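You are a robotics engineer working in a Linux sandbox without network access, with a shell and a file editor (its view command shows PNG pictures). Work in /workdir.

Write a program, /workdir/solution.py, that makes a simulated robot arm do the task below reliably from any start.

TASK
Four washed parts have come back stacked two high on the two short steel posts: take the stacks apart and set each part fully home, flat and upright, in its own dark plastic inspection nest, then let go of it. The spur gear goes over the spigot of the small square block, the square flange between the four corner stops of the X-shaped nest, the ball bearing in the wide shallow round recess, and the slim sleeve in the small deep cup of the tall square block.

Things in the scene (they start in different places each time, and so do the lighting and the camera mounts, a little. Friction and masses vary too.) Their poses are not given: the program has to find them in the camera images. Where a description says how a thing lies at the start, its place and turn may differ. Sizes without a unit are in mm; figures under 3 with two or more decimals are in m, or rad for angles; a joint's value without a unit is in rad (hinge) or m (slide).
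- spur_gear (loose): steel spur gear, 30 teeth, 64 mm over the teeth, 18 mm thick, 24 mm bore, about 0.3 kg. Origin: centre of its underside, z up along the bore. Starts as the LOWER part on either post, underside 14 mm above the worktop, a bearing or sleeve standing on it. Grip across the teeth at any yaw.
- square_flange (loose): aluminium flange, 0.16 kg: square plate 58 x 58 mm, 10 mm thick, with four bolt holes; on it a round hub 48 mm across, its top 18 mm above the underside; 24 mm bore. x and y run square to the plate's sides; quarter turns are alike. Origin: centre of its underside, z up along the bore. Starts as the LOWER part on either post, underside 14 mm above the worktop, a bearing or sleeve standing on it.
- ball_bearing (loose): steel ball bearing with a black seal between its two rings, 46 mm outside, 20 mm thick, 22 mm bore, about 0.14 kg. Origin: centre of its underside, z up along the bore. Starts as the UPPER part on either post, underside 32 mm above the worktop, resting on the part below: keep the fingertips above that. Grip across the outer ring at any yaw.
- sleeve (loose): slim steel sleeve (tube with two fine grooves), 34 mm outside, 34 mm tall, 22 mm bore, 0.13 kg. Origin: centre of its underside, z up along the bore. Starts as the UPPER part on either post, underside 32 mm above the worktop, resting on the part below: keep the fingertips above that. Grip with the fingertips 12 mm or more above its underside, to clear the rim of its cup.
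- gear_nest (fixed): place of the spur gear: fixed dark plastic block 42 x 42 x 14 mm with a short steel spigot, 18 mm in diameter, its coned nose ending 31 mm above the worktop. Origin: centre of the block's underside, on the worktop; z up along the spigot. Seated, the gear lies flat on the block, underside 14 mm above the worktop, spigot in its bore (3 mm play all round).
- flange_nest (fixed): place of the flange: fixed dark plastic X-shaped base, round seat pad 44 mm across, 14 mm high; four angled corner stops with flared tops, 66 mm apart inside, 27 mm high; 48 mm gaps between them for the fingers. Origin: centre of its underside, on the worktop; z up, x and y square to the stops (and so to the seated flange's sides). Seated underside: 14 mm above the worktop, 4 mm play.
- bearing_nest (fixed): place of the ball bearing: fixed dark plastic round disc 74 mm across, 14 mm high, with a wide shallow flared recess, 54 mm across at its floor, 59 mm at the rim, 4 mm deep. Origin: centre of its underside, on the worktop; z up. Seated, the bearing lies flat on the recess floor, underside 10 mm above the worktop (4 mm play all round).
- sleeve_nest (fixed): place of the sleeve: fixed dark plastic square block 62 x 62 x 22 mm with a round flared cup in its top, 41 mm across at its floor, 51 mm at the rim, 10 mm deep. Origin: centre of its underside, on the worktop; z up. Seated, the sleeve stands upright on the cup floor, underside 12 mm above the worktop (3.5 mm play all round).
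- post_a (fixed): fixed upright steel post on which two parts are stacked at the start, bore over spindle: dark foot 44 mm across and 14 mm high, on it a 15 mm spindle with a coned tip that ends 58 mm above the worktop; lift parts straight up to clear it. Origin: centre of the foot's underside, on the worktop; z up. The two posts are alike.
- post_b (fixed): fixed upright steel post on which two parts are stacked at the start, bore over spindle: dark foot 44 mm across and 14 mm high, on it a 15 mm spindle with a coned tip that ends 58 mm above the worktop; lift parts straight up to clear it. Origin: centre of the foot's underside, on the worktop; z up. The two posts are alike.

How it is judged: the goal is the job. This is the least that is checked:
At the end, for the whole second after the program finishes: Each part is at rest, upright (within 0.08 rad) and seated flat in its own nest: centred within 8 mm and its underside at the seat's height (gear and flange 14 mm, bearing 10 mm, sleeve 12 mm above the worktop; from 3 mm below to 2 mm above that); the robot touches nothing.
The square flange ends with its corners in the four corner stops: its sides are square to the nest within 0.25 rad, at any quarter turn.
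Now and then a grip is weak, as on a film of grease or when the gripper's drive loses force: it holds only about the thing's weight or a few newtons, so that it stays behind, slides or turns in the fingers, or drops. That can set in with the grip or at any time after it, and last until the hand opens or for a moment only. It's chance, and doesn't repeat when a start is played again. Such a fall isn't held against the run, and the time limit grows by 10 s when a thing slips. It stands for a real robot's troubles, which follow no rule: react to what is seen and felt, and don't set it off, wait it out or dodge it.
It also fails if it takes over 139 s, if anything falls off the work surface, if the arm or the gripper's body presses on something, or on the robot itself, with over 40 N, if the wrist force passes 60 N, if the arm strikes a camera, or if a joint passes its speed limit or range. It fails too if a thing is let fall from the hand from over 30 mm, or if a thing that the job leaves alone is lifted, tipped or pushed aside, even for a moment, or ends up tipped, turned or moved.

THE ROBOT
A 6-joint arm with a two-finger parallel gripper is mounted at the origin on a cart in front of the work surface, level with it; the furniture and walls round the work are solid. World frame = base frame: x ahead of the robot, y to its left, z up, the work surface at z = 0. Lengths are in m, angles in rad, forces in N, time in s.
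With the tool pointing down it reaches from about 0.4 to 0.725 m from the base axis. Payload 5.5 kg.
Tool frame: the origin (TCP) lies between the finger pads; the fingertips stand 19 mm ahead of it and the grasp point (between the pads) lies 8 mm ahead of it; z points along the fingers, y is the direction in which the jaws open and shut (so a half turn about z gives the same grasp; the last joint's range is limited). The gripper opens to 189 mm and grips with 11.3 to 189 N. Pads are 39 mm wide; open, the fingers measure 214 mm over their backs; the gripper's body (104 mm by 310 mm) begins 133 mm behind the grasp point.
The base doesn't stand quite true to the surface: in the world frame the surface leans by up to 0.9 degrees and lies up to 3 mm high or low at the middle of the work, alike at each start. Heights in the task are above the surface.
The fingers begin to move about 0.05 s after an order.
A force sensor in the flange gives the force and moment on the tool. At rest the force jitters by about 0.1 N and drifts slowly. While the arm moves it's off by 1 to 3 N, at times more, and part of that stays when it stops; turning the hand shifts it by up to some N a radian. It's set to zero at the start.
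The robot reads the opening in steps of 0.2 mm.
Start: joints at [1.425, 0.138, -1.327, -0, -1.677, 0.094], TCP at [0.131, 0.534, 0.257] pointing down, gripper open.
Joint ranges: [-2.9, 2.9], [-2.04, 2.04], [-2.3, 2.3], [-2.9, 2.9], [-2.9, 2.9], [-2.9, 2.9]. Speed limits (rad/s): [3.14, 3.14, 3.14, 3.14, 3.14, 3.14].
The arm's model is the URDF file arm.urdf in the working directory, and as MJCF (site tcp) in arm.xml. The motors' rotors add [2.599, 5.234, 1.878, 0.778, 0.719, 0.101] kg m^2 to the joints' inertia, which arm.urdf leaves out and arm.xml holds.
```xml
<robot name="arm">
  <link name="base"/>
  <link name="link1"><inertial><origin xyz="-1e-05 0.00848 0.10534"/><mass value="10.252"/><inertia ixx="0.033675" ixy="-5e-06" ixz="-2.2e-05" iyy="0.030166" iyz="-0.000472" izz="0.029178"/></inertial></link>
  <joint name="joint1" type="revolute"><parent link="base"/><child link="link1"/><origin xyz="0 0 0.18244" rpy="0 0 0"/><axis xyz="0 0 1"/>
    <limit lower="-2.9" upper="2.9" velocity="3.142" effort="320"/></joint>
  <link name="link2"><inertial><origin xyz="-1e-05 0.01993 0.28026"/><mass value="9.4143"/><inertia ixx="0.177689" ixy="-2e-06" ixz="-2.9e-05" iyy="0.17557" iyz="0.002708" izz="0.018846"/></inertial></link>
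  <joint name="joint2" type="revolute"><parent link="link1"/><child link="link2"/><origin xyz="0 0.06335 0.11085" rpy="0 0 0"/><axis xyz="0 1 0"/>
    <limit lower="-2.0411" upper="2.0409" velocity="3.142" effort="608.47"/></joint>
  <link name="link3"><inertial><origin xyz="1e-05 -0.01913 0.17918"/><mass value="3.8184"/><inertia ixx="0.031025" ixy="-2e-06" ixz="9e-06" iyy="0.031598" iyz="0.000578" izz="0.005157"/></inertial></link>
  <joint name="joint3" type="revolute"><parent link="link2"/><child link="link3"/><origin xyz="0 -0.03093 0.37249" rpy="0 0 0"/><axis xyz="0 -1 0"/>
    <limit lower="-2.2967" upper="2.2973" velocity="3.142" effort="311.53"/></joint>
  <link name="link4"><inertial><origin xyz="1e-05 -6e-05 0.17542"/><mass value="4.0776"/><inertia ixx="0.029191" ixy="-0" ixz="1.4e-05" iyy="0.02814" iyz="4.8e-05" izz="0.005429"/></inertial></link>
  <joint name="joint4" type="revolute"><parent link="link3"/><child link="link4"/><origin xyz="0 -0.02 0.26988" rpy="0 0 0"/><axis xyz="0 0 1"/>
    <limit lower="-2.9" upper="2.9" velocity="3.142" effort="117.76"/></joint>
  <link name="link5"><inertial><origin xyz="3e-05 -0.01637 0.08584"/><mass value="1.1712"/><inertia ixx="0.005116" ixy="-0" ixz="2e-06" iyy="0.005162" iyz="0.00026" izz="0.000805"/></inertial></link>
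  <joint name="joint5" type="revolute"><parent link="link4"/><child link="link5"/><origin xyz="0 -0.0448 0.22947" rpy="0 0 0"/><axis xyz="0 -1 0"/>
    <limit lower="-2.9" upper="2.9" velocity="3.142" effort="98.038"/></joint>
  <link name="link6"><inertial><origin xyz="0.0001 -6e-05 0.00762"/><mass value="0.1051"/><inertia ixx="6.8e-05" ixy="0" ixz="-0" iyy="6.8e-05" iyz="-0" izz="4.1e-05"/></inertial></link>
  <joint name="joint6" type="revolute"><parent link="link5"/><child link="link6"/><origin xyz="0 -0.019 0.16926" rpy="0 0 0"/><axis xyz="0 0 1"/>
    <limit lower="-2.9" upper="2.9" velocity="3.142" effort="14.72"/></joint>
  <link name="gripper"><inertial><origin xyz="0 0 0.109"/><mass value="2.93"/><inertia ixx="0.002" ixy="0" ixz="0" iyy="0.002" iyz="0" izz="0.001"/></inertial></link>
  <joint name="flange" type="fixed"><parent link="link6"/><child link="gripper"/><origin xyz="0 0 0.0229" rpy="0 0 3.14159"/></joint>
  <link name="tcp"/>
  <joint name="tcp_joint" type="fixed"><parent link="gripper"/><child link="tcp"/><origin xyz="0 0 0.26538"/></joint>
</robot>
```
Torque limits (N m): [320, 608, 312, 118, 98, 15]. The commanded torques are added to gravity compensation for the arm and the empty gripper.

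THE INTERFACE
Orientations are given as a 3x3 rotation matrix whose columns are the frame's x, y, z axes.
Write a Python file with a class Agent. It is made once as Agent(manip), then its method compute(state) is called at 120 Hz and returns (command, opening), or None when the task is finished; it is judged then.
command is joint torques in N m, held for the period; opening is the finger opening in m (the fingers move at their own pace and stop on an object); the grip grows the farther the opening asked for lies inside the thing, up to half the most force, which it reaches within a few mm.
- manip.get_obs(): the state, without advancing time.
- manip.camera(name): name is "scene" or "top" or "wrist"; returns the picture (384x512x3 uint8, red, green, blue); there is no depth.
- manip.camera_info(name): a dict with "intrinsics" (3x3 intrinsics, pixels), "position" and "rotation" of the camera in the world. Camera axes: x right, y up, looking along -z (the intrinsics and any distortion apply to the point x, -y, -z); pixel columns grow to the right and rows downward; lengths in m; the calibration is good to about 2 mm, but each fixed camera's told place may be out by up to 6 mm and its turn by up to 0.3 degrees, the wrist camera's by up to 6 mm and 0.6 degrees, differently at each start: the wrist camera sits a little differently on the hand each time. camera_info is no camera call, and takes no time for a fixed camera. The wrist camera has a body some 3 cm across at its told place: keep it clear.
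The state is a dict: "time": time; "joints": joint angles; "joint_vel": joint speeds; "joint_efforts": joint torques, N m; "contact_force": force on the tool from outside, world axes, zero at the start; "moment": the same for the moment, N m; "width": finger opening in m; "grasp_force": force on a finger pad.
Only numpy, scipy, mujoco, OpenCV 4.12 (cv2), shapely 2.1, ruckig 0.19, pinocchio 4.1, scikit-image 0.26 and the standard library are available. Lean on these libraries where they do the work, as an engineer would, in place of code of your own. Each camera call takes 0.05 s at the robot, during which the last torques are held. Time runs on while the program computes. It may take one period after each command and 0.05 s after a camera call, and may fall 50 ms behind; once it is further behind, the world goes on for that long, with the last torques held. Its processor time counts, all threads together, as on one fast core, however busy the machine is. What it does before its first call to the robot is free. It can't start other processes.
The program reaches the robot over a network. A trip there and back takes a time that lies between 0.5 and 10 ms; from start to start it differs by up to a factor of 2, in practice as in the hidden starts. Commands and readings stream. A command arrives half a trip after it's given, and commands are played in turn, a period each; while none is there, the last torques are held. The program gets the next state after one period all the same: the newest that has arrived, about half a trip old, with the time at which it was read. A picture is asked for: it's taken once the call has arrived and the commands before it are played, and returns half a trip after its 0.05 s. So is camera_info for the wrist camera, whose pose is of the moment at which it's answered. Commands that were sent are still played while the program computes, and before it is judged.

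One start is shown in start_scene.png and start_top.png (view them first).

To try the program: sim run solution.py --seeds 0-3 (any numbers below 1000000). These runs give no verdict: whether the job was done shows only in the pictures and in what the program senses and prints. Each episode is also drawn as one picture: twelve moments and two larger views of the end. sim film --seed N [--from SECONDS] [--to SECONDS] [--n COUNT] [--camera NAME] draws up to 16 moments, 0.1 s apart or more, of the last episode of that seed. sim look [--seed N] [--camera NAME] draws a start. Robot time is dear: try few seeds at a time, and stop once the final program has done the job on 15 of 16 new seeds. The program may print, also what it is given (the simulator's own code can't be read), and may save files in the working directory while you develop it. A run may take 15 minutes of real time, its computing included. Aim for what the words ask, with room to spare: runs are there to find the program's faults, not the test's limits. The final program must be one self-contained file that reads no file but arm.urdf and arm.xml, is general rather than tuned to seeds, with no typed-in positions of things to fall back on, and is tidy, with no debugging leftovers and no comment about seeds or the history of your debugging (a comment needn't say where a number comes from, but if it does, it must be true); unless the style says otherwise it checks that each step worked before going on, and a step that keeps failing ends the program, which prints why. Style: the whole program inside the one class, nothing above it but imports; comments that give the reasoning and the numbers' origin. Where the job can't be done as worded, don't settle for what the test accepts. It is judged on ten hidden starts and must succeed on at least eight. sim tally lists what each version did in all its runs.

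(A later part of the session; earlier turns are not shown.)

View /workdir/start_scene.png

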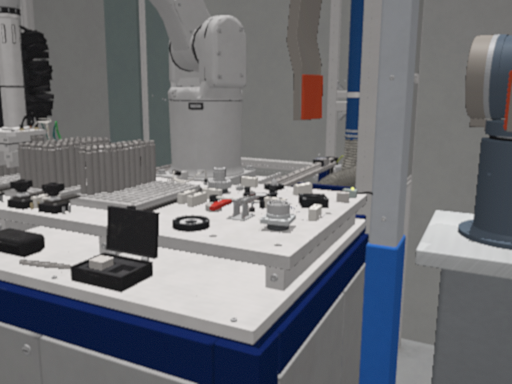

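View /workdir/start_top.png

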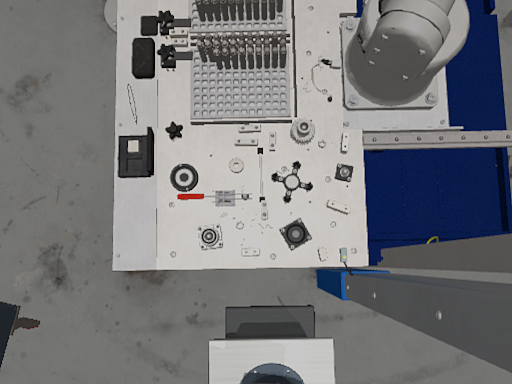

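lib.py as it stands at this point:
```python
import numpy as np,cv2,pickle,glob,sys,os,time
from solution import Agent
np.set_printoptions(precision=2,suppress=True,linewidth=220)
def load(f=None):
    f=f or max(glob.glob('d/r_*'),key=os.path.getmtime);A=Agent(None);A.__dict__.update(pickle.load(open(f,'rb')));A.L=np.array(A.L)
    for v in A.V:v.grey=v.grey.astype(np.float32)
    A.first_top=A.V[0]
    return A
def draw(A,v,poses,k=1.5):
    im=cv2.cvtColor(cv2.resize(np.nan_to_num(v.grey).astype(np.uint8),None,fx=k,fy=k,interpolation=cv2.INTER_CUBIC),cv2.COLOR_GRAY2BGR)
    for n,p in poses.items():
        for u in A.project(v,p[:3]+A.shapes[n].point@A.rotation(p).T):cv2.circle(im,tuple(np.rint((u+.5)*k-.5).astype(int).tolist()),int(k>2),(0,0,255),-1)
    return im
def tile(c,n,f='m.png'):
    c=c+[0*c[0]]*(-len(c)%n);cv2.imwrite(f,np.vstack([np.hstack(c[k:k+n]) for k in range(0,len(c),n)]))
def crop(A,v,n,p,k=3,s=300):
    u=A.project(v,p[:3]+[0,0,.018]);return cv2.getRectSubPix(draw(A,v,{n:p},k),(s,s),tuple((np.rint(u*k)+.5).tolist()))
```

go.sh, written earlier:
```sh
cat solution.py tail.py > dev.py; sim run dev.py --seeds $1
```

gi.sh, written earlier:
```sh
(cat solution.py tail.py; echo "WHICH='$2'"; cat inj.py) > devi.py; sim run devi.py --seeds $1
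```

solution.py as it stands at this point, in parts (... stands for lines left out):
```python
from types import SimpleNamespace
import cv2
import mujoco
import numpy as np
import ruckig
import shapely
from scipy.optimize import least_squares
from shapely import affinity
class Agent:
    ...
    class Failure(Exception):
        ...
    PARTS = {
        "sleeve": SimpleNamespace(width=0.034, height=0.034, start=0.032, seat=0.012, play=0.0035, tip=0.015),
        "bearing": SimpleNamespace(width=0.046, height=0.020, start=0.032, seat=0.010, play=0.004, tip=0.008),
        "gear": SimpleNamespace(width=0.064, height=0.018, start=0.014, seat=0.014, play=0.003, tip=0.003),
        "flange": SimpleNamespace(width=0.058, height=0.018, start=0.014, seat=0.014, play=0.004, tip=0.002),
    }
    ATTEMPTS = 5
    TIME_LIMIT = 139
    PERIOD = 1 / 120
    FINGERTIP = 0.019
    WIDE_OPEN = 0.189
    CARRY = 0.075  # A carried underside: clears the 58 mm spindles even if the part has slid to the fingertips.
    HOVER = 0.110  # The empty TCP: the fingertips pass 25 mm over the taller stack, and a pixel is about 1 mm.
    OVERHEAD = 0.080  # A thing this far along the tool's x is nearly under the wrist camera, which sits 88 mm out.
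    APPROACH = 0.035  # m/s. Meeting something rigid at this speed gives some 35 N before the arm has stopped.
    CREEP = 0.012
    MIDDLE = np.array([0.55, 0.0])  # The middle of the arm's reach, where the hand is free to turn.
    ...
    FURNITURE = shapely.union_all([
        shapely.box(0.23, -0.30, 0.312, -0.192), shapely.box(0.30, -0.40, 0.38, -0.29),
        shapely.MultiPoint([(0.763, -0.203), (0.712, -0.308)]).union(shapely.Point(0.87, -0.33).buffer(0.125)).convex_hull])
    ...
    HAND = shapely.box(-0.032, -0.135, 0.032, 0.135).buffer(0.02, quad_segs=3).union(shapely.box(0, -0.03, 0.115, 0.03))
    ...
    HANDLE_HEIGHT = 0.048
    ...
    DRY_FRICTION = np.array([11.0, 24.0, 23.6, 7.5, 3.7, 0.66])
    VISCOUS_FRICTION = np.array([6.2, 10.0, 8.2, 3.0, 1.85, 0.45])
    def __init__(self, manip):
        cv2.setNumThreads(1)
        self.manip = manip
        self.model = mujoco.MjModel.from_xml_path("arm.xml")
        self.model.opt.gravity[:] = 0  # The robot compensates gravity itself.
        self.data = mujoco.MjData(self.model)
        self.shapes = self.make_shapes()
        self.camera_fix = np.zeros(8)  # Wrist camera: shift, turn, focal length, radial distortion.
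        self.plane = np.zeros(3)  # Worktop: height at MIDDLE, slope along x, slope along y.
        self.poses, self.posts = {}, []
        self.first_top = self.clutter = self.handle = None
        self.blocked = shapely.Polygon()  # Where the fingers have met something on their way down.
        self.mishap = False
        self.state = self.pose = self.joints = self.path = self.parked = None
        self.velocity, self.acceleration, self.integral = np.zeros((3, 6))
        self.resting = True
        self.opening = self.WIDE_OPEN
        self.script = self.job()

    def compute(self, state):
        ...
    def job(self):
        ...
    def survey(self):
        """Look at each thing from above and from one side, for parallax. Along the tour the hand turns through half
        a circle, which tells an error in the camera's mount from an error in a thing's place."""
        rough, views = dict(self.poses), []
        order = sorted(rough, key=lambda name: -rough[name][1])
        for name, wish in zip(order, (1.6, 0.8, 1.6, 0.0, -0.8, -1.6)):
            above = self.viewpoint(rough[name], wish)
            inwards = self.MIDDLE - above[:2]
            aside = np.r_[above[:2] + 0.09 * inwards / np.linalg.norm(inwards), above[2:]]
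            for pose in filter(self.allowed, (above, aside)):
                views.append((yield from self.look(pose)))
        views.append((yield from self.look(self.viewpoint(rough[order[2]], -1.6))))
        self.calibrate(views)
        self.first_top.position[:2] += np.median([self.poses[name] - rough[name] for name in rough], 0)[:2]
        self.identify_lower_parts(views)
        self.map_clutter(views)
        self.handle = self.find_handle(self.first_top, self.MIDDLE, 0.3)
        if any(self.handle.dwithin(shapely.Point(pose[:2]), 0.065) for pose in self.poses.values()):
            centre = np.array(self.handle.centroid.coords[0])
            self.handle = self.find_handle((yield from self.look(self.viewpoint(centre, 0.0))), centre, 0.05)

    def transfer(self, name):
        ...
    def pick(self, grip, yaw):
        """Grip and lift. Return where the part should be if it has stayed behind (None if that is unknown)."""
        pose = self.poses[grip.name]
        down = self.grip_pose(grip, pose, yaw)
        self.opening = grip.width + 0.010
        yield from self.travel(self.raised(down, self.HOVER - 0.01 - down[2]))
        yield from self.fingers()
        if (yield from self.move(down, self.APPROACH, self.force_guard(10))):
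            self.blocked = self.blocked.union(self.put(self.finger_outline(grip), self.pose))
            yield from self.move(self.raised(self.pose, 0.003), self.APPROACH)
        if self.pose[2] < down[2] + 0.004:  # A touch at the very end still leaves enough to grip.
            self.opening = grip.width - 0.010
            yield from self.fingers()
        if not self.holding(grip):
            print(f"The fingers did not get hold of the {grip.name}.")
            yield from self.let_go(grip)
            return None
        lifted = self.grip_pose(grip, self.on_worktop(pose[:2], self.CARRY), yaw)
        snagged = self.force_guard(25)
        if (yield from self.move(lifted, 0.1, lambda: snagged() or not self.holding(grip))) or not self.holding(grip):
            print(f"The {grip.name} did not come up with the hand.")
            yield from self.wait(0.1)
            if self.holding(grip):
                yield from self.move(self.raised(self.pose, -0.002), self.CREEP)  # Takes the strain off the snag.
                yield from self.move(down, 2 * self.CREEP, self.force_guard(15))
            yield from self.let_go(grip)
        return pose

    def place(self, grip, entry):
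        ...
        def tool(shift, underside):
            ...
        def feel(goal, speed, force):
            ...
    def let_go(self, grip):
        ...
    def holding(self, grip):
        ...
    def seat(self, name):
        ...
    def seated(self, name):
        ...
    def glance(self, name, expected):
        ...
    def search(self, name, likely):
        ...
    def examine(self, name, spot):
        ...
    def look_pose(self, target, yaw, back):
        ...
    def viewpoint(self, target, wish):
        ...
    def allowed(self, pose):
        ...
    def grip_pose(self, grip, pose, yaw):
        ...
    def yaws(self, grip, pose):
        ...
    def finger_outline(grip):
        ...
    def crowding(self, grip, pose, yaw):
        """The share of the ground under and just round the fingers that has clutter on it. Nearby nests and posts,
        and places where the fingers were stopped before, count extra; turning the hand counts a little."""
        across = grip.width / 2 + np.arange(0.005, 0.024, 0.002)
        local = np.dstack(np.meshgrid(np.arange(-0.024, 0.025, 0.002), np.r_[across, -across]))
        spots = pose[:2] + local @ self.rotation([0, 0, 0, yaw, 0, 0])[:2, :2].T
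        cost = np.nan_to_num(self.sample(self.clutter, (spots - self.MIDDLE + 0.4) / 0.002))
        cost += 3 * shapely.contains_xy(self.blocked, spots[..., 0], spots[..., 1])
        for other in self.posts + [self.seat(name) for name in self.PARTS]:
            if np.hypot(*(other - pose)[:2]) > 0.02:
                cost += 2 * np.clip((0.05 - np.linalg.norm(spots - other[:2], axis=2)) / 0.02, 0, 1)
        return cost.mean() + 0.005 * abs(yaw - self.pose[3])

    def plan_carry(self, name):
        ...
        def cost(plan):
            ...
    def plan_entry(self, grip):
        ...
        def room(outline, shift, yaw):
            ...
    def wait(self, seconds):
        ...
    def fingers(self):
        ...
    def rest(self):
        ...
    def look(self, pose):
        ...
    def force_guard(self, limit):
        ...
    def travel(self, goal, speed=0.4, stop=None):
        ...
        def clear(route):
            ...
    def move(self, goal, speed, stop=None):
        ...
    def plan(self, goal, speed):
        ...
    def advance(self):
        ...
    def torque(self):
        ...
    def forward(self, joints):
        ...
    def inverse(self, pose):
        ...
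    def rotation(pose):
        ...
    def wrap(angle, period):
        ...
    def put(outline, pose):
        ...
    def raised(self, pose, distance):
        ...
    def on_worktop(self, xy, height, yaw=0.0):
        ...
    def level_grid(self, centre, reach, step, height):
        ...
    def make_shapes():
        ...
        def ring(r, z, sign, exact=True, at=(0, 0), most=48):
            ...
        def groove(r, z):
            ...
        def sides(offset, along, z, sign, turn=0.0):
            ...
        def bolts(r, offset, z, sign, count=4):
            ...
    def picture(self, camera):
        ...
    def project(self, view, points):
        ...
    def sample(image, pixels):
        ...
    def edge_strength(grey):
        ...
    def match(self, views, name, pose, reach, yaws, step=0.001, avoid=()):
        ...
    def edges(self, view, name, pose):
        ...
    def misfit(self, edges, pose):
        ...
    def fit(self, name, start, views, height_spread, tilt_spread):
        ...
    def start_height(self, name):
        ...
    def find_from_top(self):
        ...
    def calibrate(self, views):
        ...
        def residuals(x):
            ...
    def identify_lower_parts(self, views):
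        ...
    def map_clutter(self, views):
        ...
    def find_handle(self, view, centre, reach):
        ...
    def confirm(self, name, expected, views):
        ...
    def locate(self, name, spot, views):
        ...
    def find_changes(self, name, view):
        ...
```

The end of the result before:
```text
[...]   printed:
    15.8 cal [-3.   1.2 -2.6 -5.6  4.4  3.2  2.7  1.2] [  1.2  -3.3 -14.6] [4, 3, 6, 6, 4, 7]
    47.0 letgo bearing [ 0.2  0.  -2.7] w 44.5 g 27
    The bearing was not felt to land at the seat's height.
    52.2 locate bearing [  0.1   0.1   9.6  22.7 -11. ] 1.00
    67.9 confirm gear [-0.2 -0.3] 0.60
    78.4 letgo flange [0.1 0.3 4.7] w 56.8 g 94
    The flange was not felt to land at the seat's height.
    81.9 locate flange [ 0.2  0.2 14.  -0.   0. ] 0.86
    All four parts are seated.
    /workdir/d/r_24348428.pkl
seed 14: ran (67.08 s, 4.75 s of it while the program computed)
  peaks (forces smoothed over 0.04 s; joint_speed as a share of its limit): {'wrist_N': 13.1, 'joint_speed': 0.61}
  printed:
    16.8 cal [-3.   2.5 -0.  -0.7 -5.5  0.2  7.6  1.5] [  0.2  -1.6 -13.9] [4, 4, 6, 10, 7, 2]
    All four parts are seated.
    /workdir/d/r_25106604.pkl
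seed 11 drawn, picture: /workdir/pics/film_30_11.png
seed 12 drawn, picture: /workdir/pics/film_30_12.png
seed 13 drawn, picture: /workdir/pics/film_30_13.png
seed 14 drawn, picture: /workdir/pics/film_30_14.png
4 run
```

```bash
cd /workdir; python3 - <<'E'
s=open('solution.py').read()
def rep(a,b):
    global s
    assert s.count(a)==1,a
    s=s.replace(a,b)
rep("self.blocked = shapely.Polygon()  # Where the fingers have met something on their way down.","self.obstacles = []  # (outline, top): the flange's stops, and whatever the fingers have come down on.")
rep('''            self.blocked = self.blocked.union(self.put(self.finger_outline(grip), self.pose))
            yield from self.move(self.raised(self.pose, 0.003), self.APPROACH)''','''            self.obstacles.append((self.put(self.finger_outline(grip), self.pose), self.pose[2] - self.FINGERTIP))
            yield from self.move(self.raised(self.pose, 0.002), self.APPROACH)''')
rep('''        cost += 3 * shapely.contains_xy(self.blocked, spots[..., 0], spots[..., 1])
''','''        for outline, top in self.obstacles:
            if top > pose[2] + grip.tip + 0.002:
                cost += 8 * shapely.contains_xy(outline, spots[..., 0], spots[..., 1])
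''')
rep('''Nearby nests and posts,
        and places where the fingers were stopped before, count extra; turning''','''Known obstacles and
        nearby nests and posts count extra; turning''')
rep('''        self.map_clutter(views)
''','''        self.map_clutter(views)
        nest = self.poses["flange_nest"]
        stops = shapely.MultiPoint([(x, y) for x in (-0.035, 0.035) for y in (-0.035, 0.035)]).buffer(0.01)
        self.obstacles.append((self.put(stops, nest), nest[2] + 0.027))
''')
open('solution.py','w').write(s)
E
cat > tg.py <<'E'
from lib import *
C=[]
for f in sorted(glob.glob('d/r_*'),key=os.path.getmtime)[-int(sys.argv[1]):]:
    A=load(f);g=A.level_grid(A.MIDDLE,.4,.001,.018);t=np.nan_to_num(A.sample(A.V[0].grey,A.project(A.V[0],g)))
    im=np.dstack([t,t,t]);im[...,0]-=cv2.resize(A.clutter,(800,800))*120;im=im.clip(0,255).astype(np.uint8)
    for G,a,b in A.G:
        for p,c in ((a,(0,0,255)),(b,(255,0,0))):
            for q in A.put(A.finger_outline(G),p).geoms:cv2.polylines(im,[((np.array(q.exterior.coords)-A.MIDDLE+.4)*1000).astype(np.int32)],1,c)
    C.append(im.transpose(1,0,2)[::-1,::-1][190:640,70:690])
tile(C,3)
E
sh gi.sh 10 flange; sh go.sh 15,16,20,23,63; python3 tg.py 9
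```

View /workdir/m.png

```text
seed 10: ran (99.92 s, 16.21 s of it while the program computed)
  peaks (forces smoothed over 0.04 s; joint_speed as a share of its limit): {'wrist_N': 29.21, 'joint_speed': 0.67}
  printed:
    15.5 cal [ 2.5  2.6  1.2 -0.2 -4.8 -3.3 -0.9 -1.6] [ -0.4  -1.6 -17.5] [6, 2, 6, 8, 6, 3]
    64.3 INJECT flange 1 [447.4 -81.6] 26.673953838372235
    64.3 letgo flange [ 9.5  8.2 11.7] w 57.6 g 104
    64.4 KNOCK [-23.1   0.5  21.9] [  447.5   -80.8    47.7 -1532.1   -17.5     1.6]
    69.4 locate flange [ 0.2 -1.  14.   0.1 -0. ] 0.86
    69.4 entry flange 0.048 0.19634954084936207 [0. 0.] [0. 0.] -2.42 0.38
    77.7 KNOCK [-4.7  2.7 28.5] [447.8 -81.2  48.1 118.1 -17.4   1.6]
    82.9 letgo flange [-0.   0.2  2.8] w 45.4 g 95
    The flange was not felt to land at the seat's height.
    87.3 locate flange [ 0.1 -0.1 14.  -0.   0. ] 0.82
    All four parts are seated.
    /workdir/d/r_25810740.pkl
seed 10 drawn, picture: /workdir/pics/film_31_10.png
1 run
seed 15: ran (75.41 s, 4.6 s of it while the program computed)
  peaks (forces smoothed over 0.04 s; joint_speed as a share of its limit): {'wrist_N': 11.91, 'joint_speed': 0.62}
  printed:
    15.6 cal [ 4.  -2.2 -4.3 11.6 -4.9  0.8  1.5  2.6] [  0.7   0.3 -13.6] [5, 7, 5, 4, 9, 3]
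    40.8 letgo bearing [ 0.1 -0.  -2.6] w 44.5 g 29
    The bearing was not felt to land at the seat's height.
    47.6 locate bearing [-0.6  0.3  9.7 23.5 15.6] 1.00
    All four parts are seated.
    /workdir/d/r_25284628.pkl
seed 16: ran (69.03 s, 5.13 s of it while the program computed)
  peaks (forces smoothed over 0.04 s; joint_speed as a share of its limit): {'wrist_N': 10.4, 'joint_speed': 0.59}
  printed:
    15.7 cal [ 0.5  2.6 -2.8  4.2  1.7  3.3 -0.3  1.4] [  1.3  -3.7 -16.7] [5, 3, 3, 6, 10, 6]
    28.3 letgo sleeve [ 0.1  0.2 -2.8] w 32.5 g 20
    The sleeve was not felt to land at the seat's height.
    33.3 locate sleeve [-0.  -0.2 10.7  8.2 -1.4] 0.99
    All four parts are seated.
    /workdir/d/r_24760008.pkl
seed 20: ran (66.68 s, 5.29 s of it while the program computed)
  peaks (forces smoothed over 0.04 s; joint_speed as a share of its limit): {'wrist_N': 11.57, 'joint_speed': 0.66}
  printed:
    15.5 cal [-1.5 -1.4 -2.5  7.9 -3.9 -2.2  0.9  6.4] [  0.6  -2.3 -16.6] [6, 9, 5, 7, 3, 3]
    All four parts are seated.
    /workdir/d/r_22903252.pkl
seed 23: ran (68.17 s, 4.94 s of it while the program computed)
  peaks (forces smoothed over 0.04 s; joint_speed as a share of its limit): {'wrist_N': 12.16, 'joint_speed': 0.7}
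  printed:
    15.8 cal [-1.1  0.9 -4.6  7.   2.1  4.6  0.3  2.3] [  1.5  -1.7 -14.1] [6, 1, 6, 4, 8, 4]
    54.9 confirm gear [-0.4  0.1] 0.58
    All four parts are seated.
    /workdir/d/r_22301834.pkl
seed 63: ran (78.38 s, 5.35 s of it while the program computed)
  peaks (forces smoothed over 0.04 s; joint_speed as a share of its limit): {'wrist_N': 10.51, 'joint_speed': 0.63}
  printed:
    15.3 cal [ 2.7  1.1  0.9 -6.8  0.8 -1.6  5.6  4.2] [ -0.3   1.6 -13. ] [3, 9, 6, 8, 6, 2]
    All four parts are seated.
    /workdir/d/r_22919820.pkl
seed 15 drawn, picture: /workdir/pics/film_36_15.png
seed 16 drawn, picture: /workdir/pics/film_36_16.png
seed 20 drawn, picture: /workdir/pics/film_36_20.png
seed 23 drawn, picture: /workdir/pics/film_36_23.png
seed 63 drawn, picture: /workdir/pics/film_36_63.png
5 run
```

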